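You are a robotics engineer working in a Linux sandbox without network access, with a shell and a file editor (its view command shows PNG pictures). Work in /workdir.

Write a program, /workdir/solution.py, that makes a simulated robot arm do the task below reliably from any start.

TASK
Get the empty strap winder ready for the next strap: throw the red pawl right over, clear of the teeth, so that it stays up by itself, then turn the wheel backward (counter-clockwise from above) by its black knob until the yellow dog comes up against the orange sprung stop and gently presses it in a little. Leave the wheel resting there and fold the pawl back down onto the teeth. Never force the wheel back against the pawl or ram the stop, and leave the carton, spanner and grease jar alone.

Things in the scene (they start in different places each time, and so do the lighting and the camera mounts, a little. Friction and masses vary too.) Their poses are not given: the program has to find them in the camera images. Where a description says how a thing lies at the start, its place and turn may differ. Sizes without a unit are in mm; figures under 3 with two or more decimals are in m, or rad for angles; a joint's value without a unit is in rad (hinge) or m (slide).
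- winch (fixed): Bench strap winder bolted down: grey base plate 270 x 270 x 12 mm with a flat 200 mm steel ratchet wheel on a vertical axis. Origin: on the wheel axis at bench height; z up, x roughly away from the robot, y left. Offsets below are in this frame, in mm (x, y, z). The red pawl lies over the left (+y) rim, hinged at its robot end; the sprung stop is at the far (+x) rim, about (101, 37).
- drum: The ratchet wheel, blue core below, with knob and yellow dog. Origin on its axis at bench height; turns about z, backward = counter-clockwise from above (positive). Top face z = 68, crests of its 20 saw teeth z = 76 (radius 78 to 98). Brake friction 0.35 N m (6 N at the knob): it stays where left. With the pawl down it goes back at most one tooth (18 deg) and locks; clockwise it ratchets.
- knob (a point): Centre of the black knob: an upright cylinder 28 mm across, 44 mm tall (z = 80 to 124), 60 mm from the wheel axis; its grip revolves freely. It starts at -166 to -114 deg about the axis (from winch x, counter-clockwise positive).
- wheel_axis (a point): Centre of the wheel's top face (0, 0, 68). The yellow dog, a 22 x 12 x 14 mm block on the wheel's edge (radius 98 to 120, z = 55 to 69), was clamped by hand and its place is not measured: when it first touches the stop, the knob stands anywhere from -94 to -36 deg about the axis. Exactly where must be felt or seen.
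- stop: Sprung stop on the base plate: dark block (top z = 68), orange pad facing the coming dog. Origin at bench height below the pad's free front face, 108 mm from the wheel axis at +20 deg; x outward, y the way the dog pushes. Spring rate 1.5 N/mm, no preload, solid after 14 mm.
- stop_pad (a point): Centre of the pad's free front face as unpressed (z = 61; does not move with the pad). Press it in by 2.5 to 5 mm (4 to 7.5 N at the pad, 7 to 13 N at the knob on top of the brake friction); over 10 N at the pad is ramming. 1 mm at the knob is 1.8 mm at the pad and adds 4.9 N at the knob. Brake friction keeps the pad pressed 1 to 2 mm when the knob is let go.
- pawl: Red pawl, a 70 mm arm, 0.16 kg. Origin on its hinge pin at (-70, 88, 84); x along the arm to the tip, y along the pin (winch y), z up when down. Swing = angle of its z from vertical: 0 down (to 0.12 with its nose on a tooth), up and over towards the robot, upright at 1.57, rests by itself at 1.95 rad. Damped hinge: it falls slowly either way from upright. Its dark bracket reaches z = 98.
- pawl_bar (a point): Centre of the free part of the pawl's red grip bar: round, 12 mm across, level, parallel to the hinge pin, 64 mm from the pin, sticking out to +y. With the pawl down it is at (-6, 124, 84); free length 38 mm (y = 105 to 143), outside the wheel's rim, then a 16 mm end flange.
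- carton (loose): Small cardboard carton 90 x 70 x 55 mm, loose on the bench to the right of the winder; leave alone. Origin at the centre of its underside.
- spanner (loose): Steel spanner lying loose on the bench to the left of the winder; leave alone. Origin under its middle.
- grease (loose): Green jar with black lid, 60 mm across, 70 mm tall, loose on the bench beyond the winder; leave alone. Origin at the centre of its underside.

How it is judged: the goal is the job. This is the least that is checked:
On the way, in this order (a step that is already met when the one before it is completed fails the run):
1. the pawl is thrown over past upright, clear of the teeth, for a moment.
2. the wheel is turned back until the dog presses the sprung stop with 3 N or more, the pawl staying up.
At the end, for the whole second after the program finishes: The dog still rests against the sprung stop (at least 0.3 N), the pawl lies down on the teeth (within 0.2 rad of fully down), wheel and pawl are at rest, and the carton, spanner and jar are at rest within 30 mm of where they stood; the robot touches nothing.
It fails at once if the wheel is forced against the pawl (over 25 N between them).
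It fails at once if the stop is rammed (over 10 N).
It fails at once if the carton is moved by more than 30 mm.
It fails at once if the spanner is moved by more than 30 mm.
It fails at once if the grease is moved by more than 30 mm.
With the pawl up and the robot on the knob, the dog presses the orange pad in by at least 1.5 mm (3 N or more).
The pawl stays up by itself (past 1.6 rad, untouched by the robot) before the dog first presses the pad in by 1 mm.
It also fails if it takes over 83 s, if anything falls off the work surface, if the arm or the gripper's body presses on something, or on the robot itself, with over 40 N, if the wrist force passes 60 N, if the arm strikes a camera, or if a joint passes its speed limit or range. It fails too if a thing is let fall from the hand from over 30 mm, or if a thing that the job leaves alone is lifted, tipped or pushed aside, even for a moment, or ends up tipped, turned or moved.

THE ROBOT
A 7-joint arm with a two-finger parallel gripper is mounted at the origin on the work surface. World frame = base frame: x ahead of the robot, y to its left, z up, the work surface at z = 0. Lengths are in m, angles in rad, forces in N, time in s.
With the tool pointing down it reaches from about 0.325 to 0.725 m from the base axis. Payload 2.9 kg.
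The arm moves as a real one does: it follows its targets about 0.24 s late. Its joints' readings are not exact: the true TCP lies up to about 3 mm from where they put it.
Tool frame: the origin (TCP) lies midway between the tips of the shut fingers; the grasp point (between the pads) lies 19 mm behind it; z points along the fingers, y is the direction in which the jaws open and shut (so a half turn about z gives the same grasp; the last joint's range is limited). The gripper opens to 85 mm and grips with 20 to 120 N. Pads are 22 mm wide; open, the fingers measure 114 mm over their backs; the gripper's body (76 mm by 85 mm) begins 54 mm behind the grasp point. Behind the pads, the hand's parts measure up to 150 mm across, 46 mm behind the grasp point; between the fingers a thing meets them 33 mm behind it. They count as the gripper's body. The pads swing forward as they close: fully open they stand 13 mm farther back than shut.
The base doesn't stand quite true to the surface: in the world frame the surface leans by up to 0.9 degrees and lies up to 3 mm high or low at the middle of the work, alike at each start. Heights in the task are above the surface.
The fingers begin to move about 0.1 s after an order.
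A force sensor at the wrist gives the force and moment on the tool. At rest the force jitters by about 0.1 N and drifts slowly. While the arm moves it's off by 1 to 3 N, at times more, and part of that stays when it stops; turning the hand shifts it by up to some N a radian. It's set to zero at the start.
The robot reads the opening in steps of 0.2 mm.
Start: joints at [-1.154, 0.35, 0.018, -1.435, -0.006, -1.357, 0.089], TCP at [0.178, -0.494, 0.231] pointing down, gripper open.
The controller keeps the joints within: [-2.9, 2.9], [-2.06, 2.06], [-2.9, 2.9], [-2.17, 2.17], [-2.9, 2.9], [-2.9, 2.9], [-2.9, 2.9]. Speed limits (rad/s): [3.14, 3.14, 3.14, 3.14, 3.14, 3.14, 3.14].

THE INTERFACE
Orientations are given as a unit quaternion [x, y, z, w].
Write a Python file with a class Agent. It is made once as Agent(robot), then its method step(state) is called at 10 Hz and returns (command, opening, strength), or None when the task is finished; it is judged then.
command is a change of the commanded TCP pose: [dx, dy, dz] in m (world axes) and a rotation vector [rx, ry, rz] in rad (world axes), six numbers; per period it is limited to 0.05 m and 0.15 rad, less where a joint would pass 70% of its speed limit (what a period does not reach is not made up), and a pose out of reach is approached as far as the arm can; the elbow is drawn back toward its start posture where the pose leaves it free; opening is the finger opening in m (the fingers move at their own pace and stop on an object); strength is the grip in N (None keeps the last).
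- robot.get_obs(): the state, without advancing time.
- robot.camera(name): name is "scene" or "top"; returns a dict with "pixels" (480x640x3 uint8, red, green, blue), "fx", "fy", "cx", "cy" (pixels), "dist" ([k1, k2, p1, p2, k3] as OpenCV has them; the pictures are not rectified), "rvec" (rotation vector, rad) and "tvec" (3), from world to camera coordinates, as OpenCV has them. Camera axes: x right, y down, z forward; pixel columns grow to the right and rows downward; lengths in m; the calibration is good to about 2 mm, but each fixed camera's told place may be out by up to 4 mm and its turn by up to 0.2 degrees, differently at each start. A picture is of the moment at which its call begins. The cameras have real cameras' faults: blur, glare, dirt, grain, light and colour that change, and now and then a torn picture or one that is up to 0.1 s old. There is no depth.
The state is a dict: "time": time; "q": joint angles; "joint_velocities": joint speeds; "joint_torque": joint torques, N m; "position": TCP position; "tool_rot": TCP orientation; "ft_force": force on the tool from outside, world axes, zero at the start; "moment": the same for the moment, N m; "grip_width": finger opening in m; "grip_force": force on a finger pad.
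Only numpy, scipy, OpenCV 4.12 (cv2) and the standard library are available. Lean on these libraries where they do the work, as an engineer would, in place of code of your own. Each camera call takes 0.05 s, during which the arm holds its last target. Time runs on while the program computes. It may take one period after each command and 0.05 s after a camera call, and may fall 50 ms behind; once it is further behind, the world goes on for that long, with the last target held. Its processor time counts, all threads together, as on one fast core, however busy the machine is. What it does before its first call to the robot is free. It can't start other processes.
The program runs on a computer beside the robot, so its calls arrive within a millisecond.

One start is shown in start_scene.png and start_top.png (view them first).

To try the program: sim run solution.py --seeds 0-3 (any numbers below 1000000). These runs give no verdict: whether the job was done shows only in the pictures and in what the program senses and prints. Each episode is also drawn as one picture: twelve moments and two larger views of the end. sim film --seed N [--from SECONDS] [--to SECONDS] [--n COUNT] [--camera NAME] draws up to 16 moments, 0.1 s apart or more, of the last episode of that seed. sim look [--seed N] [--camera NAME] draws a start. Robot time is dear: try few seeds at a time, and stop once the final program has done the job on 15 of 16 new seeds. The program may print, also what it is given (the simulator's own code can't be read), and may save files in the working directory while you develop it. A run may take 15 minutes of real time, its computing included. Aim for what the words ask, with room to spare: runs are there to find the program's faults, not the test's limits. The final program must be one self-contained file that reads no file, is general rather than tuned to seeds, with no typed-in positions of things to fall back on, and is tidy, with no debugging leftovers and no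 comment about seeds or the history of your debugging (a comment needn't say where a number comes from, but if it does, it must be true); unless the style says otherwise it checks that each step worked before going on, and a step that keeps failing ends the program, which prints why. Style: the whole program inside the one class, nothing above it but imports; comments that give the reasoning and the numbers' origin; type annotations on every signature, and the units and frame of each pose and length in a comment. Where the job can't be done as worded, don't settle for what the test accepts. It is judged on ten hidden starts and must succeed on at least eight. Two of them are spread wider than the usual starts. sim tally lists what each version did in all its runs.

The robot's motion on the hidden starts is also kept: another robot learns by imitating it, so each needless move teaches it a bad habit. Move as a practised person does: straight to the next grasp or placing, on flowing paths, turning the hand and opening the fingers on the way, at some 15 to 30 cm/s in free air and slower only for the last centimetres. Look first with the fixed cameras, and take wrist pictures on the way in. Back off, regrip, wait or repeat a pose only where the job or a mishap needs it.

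View /workdir/start_scene.png

View /workdir/start_top.png

```bash
cd /workdir; ls -la; sim --help; sim run --help; sim look --help; sim film --help; nproc; python3 -V
```

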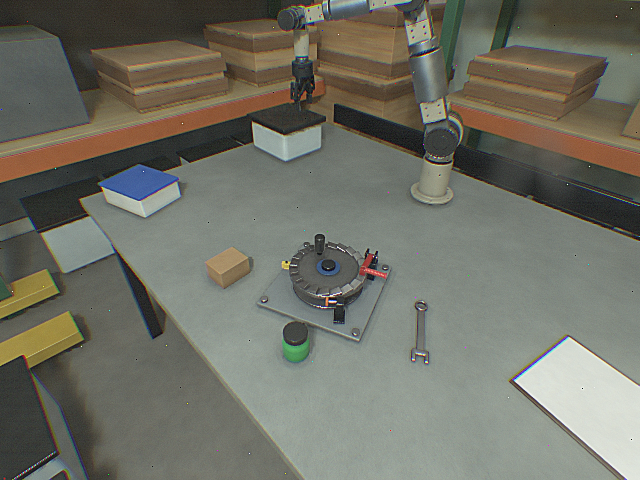

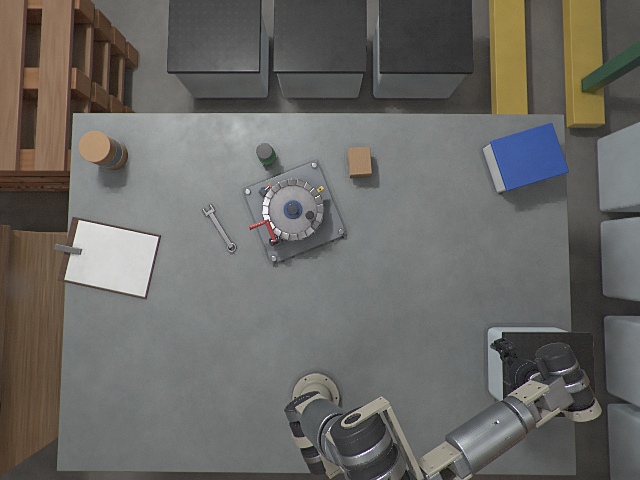

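```text
total 980
drwxr-xr-x  3 agent agent   4096 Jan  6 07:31 .
drwxr-xr-x 23 root  root    4096 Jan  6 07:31 ..
drwxr-xr-x  2 agent agent   4096 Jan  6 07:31 pics
-rw-r--r--  1 agent agent 529109 Jan  1  1970 start_scene.png
-rw-r--r--  1 agent agent 455253 Jan  1  1970 start_top.png
usage: sim [-h] {run,look,film,tally} ...

positional arguments:
  {run,look,film,tally}

options:
  -h, --help            show this help message and exit
usage: sim run [-h] [--seeds SEEDS] [--film] program

positional arguments:
  program

options:
  -h, --help     show this help message and exit
  --seeds SEEDS
  --film
usage: sim look [-h] [--seed SEED] [--camera CAMERA]

options:
  -h, --help       show this help message and exit
  --seed SEED
  --camera CAMERA
usage: sim film [-h] [--seed SEED] [--from START] [--to STOP] [--n N]
                [--camera CAMERA]

options:
  -h, --help       show this help message and exit
  --seed SEED
  --from START
  --to STOP
  --n N
  --camera CAMERA
4
Python 3.13.15
```

```bash
cd /workdir; ls pics; python3 -c "
import cv2
a=cv2.imread('start_scene.png')[210:370,240:420];b=cv2.imread('start_top.png')[130:290,205:385]
cv2.imwrite('z.png',cv2.hconcat([cv2.resize(x,None,fx=5,fy=5,interpolation=cv2.INTER_CUBIC) for x in (a,b)]))"; sim look --seed 1; sim look --seed 2 --camera top; sim tally; python3 -c "import scipy,numpy;print(scipy.__version__,numpy.__version__)"; python3 -c "import matplotlib"
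```

View /workdir/z.png

```text
picture: /workdir/pics/look_1.png
picture: /workdir/pics/look_2.png
no runs yet
1.16.1 2.3.5
Traceback (most recent call last):
  File "<string>", line 1, in <module>
    import matplotlib
ModuleNotFoundError: No module named 'matplotlib'
```

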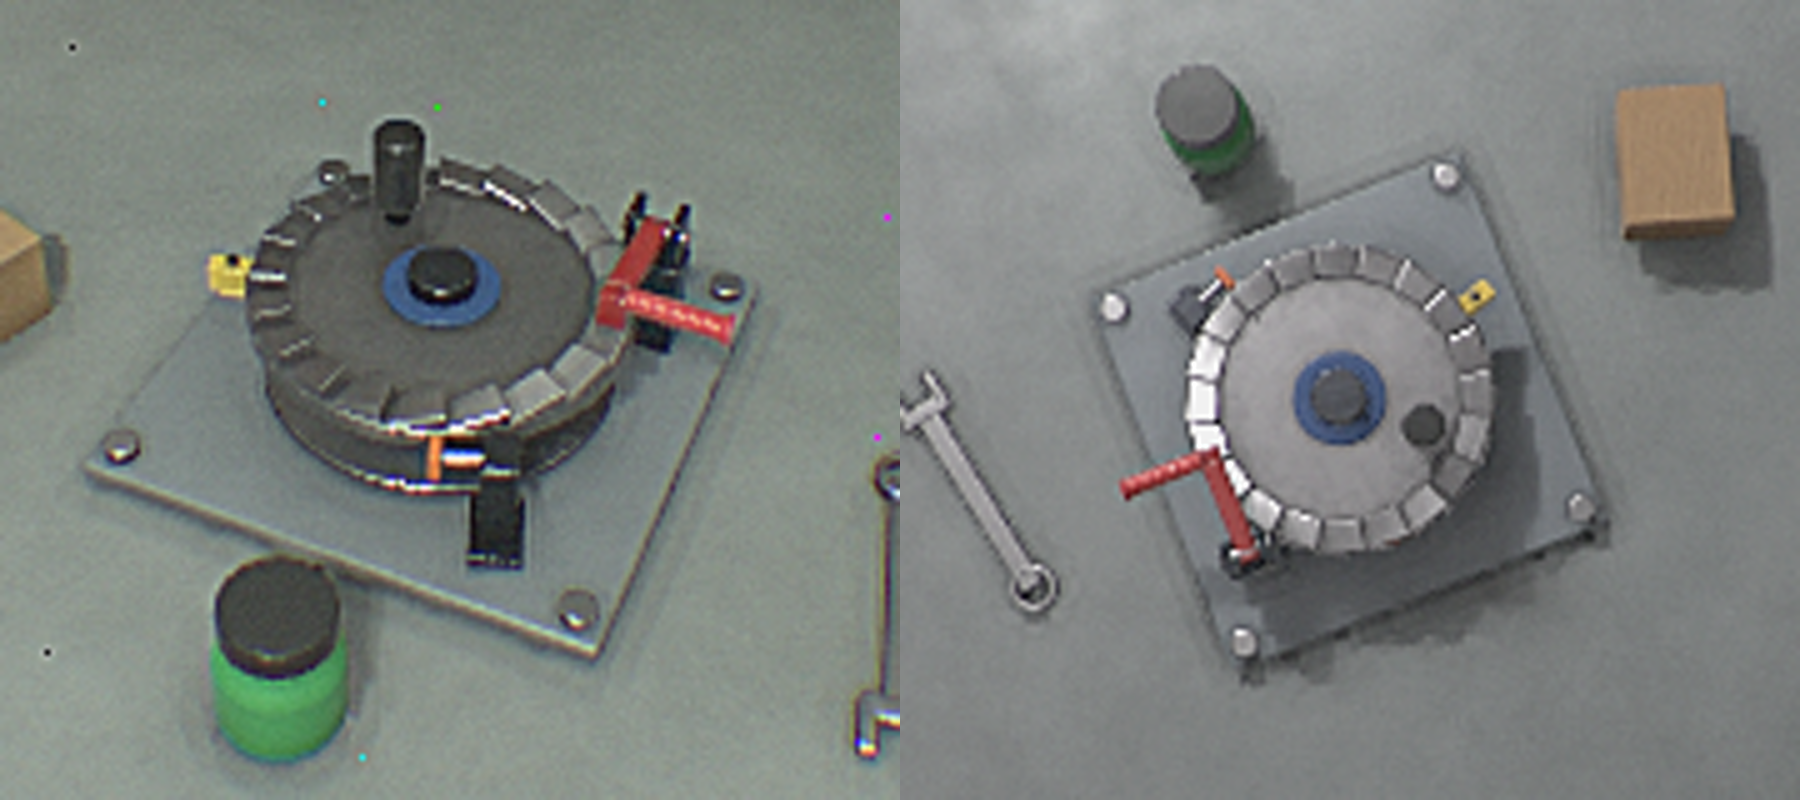

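View /workdir/pics/look_1.png

View /workdir/pics/look_2.png

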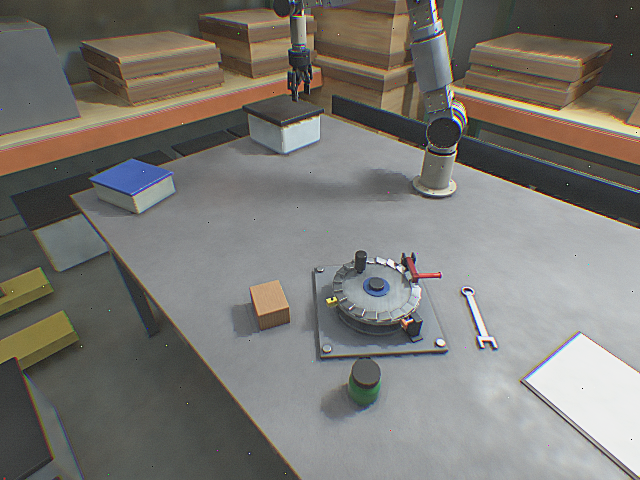

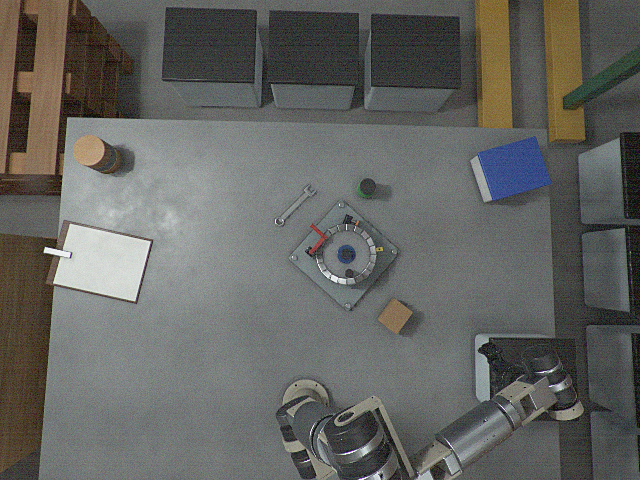

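```bash
cd /workdir; mkdir -p data; cat > cap.py <<'E'
import pickle, os, time
import numpy as np
class Agent:
    def __init__(self, robot):
        self.r=robot
        d={'scene':[], 'top':[]}
        for i in range(5):
            for n in d: d[n].append(robot.camera(n))
        d['obs']=robot.get_obs()
        k=len(os.listdir('data'))
        pickle.dump(d,open(f'data/c_{time.time_ns()}.pkl','wb'))
        print(d['obs'])
        for n in ('scene','top'): print({a:b for a,b in d[n][0].items() if a!='pixels'})
    def step(self,s): return None
E
time sim run cap.py --seeds 0-11 | cut -c1-1200 | head -40; ls data
```

```text
seed 0: ran (1.8 s)
  peaks (forces smoothed over 0.04 s; joint_speed as a share of its limit): {'wrist_N': 1.09, 'joint_speed': 0.0}
  printed:
    {'time': 0.5, 'q': array([-1.14989150e+00,  3.54670410e-01,  2.23125223e-02, -1.44133395e+00,
           -1.12439539e-03, -1.35565122e+00,  9.08906615e-02]), 'joint_velocities': array([-0.00266985,  0.00010429,  0.00031821, -0.00335004,  0.00125879,
            0.00392956,  0.00563758]), 'joint_torque': array([-6.99142919e-01, -2.34550644e+01, -1.71395241e+00,  1.22665451e+01,
           -1.13574166e+00, -3.07858671e-02,  2.72076608e-03]), 'position': array([ 0.18262953, -0.49001417,  0.22574215]), 'tool_rot': array([ 0.81976256, -0.57267215, -0.00268353, -0.00536293]), 'ft_force': array([-0.40482248, -0.25472732,  0.62475836]), 'moment': array([-0.01674954,  0.02354624,  0.00561157]), 'grip_force': 0.0, 'grip_width': 0.08537399999999999}
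    {'fx': 366.73, 'fy': 366.79, 'cx': 320.78, 'cy': 231.74, 'dist': array([-3.283e-02,  3.659e-02, -2.300e-04,  3.000e-05, -1.260e-02]), 'rvec': array([ 0.94104014,  2.4056864 , -1.15401611]), 'tvec': array([ 0.41702971, -0.15807497,  1.32327109])}
    {'fx': 366.35, 'fy': 366.46, 'cx': 321.98, 'cy': 233.03, 'dist': array([-0.0326 ,  0.03686, -0.00016, -0.00024, -0.01284]), 'rvec': array([ 2.16421228, -2.17693726,  0.1120785 ]), 'tvec': array([-0.04139838,  0.55848366,  1.16909003])}
seed 1: ran (1.8 s)
  peaks (forces smoothed over 0.04 s; joint_speed as a share of its limit): {'wrist_N': 1.09, 'joint_speed': 0.0}
  printed:
    {'time': 0.5, 'q': array([-1.14989183e+00,  3.54673838e-01,  2.23064191e-02, -1.44132804e+00,
           -1.12404827e-03, -1.35564616e+00,  9.08790813e-02]), 'joint_velocities': array([-0.00275512,  0.0098989 , -0.00133613, -0.00426261,  0.00048016,
            0.00236485, -0.00093911]), 'joint_torque': array([-6.93163610e-01, -2.34491339e+01, -1.72080593e+00,  1.22871032e+01,
           -1.14863251e+00, -3.01220604e-02,  5.20965562e-04]), 'position': array([ 0.18262816, -0.49001845,  0.22574274]), 'tool_rot': array([ 0.81976411, -0.57266995, -0.00268065, -0.00536035]), 'ft_force': array([-0.23265098,  0.1932963 ,  0.80236294]), 'moment': array([-9.92283611e-03,  1.86327018e-02, -6.88632266e-05]), 'grip_force': 0.0, 'grip_width': 0.08537399999999999}
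    {'fx': 366.73, 'fy': 366.79, 'cx': 320.78, 'cy': 231.74, 'dist': array([-3.283e-02,  3.659e-02, -2.300e-04,  3.000e-05, -1.260e-02]), 'rvec': array([ 0.97032786,  2.37348855, -1.15708657]), 'tvec': array([ 0.40013469, -0.16922635,  1.30095032])}
    {'fx': 366.35, 'fy': 366.46, 'cx': 321.98, 'cy': 233.03, 'dist': array([-0.0326 ,  0.03686, -0.00016, -0.00024, -0.01284]), 'rvec': array([ 2.14212837, -2.18598578,  0.11884062]), 'tvec': array([-0.02101852,  0.55708108,  1.18781368])}
seed 2: ran (1.8 s)
  peaks (forces smoothed over 0.04 s; joint_speed as a share of its limit): {'wrist_N': 1.09, 'joint_speed': 0.0}
  printed:
    {'time': 0.5, 'q': array([-1.14989255e+00,  3.54675381e-01,  2.23092865e-02, -1.44133168e+00,
           -1.12504017e-03, -1.35564953e+00,  9.08897814e-02]), 'joint_velocities': array([-0.00529533,  0.00683371,  0.00241793, -0.00191311, -0.00086131,
            0.00158777,  0.00071264]), 'joint_torque': array([-7.17112613e-01, -2.34607581e+01, -1.70918339e+00,  1.22855020e+01,
           -1.16353520e+00, -3.15210788e-02, -1.36386483e-02]), 'position': array([ 0.18262787, -0.49001612,  0.22574054]), 'tool_rot': array([ 0.81976167, -0.57267342, -0.00268437, -0.00536247]), 'ft_force': array([-0.22783655, -0.23497923,  0.60859919]), 'moment': array([-0.01189227,  0.01738579,  0.00450668]), 'grip_force': 0.0, 'grip_width': 0.08537399999999999}
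    {'fx': 366.73, 'fy': 366.79, 'cx': 320.78, 'cy': 231.74, 'dist': array([-3.283e-02,  3.659e-02, -2.300e-04,  3.000e-05, -1.260e-02]), 'rvec': array([ 0.96824655,  2.39431412, -1.18990913]), 'tvec': array([ 0.43754539, -0.16750369,  1.32746696])}
    {'fx': 366.35, 'fy': 366.46, 'cx': 321.98, 'cy': 233.03, 'dist': array([-0.0326 ,  0.03686, -0.00016, -0.00024, -0.01284]), 'rvec': array([ 2.19674988, -2.16206852,  0.14254469]), 'tvec': array([-0.05323007,  0.55931335,  1.19223463])}
seed 3: ran (1.8 s)
  peaks (forces smoothed over 0.04 s; joint_speed as a share of its limit): {'wrist_N': 1.09, 'joint_speed': 0.0}
  printed:
    {'time': 0.5, 'q': array([-1.14989265e+00,  3.54667628e-01,  2.23079963e-02, -1.44133419e+00,
           -1.12225227e-03, -1.35564810e+00,  9.08881691e-02]), 'joint_velocities': array([ 8.96911847e-04,  2.52642162e-03,  8.00028053e-04, -2.92481596e-03,
            2.51341102e-03,  2.15170309e-05, -1.19747466e-03]), 'joint_torque': array([-6.92113376e-01, -2.34483151e+01, -1.72166586e+00,  1.22764879e+01,
           -1.15248475e+00, -1.61117099e-02,  7.13728556e-03]), 'position': array([ 0.18262773, -0.4900154 ,  0.22574356]), 'tool_rot': array([ 0.8197616 , -0.57267354, -0.00268095, -0.00536174]), 'ft_force': array([-0.44433026, -0.40296468,  0.59958464]), 'moment': array([-0.00546783,  0.0212028 , -0.00572537]), 'grip_force': 0.0, 'grip_width': 0.08537399999999999}
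    {'fx': 366.73, 'fy': 366.79, 'cx': 320.78, 'cy': 231.74, 'dist': array([-3.283e-02,  3.659e-02, -2.300e-04,  3.000e-05, -1.260e-02]), 'rvec': array([ 0.96320902,  2.39350982, -1.16807611]), 'tvec': array([ 0.43252174, -0.16619359,  1.32211125])}
    {'fx': 366.35, 'fy': 366.46, 'cx': 321.98, 'cy': 233.03, 'dist': array([-0.0326 ,  0.03686, -0.00016, -0.00024, -0.01284]), 'rvec': array([ 2.2026485 , -2.15235779,  0.07100803]), 'tvec': array([-0.02921237,  0.53748163,  1.2097526 ])}
seed 4: ran (1.8 s)
  peaks (forces smoothed over 0.04 s; joint_speed as a share of its limit): {'wrist_N': 1.09, 'joint_speed': 0.0}
  printed:
    {'time': 0.5, 'q': array([-1.14988867e+00,  3.54672803e-01,  2.23134287e-02, -1.44133394e+00,
c_1799220733694511396.pkl
c_1799220733799164011.pkl
c_1799220734492727267.pkl
c_1799220734856667177.pkl
c_1799220742076984782.pkl
c_1799220742519916859.pkl
c_1799220742808755925.pkl
c_1799220743548354804.pkl
c_1799220751373376641.pkl
c_1799220751598642522.pkl
c_1799220751973837841.pkl

real	0m25.190s
user	0m0.034s
sys	0m0.010s
```

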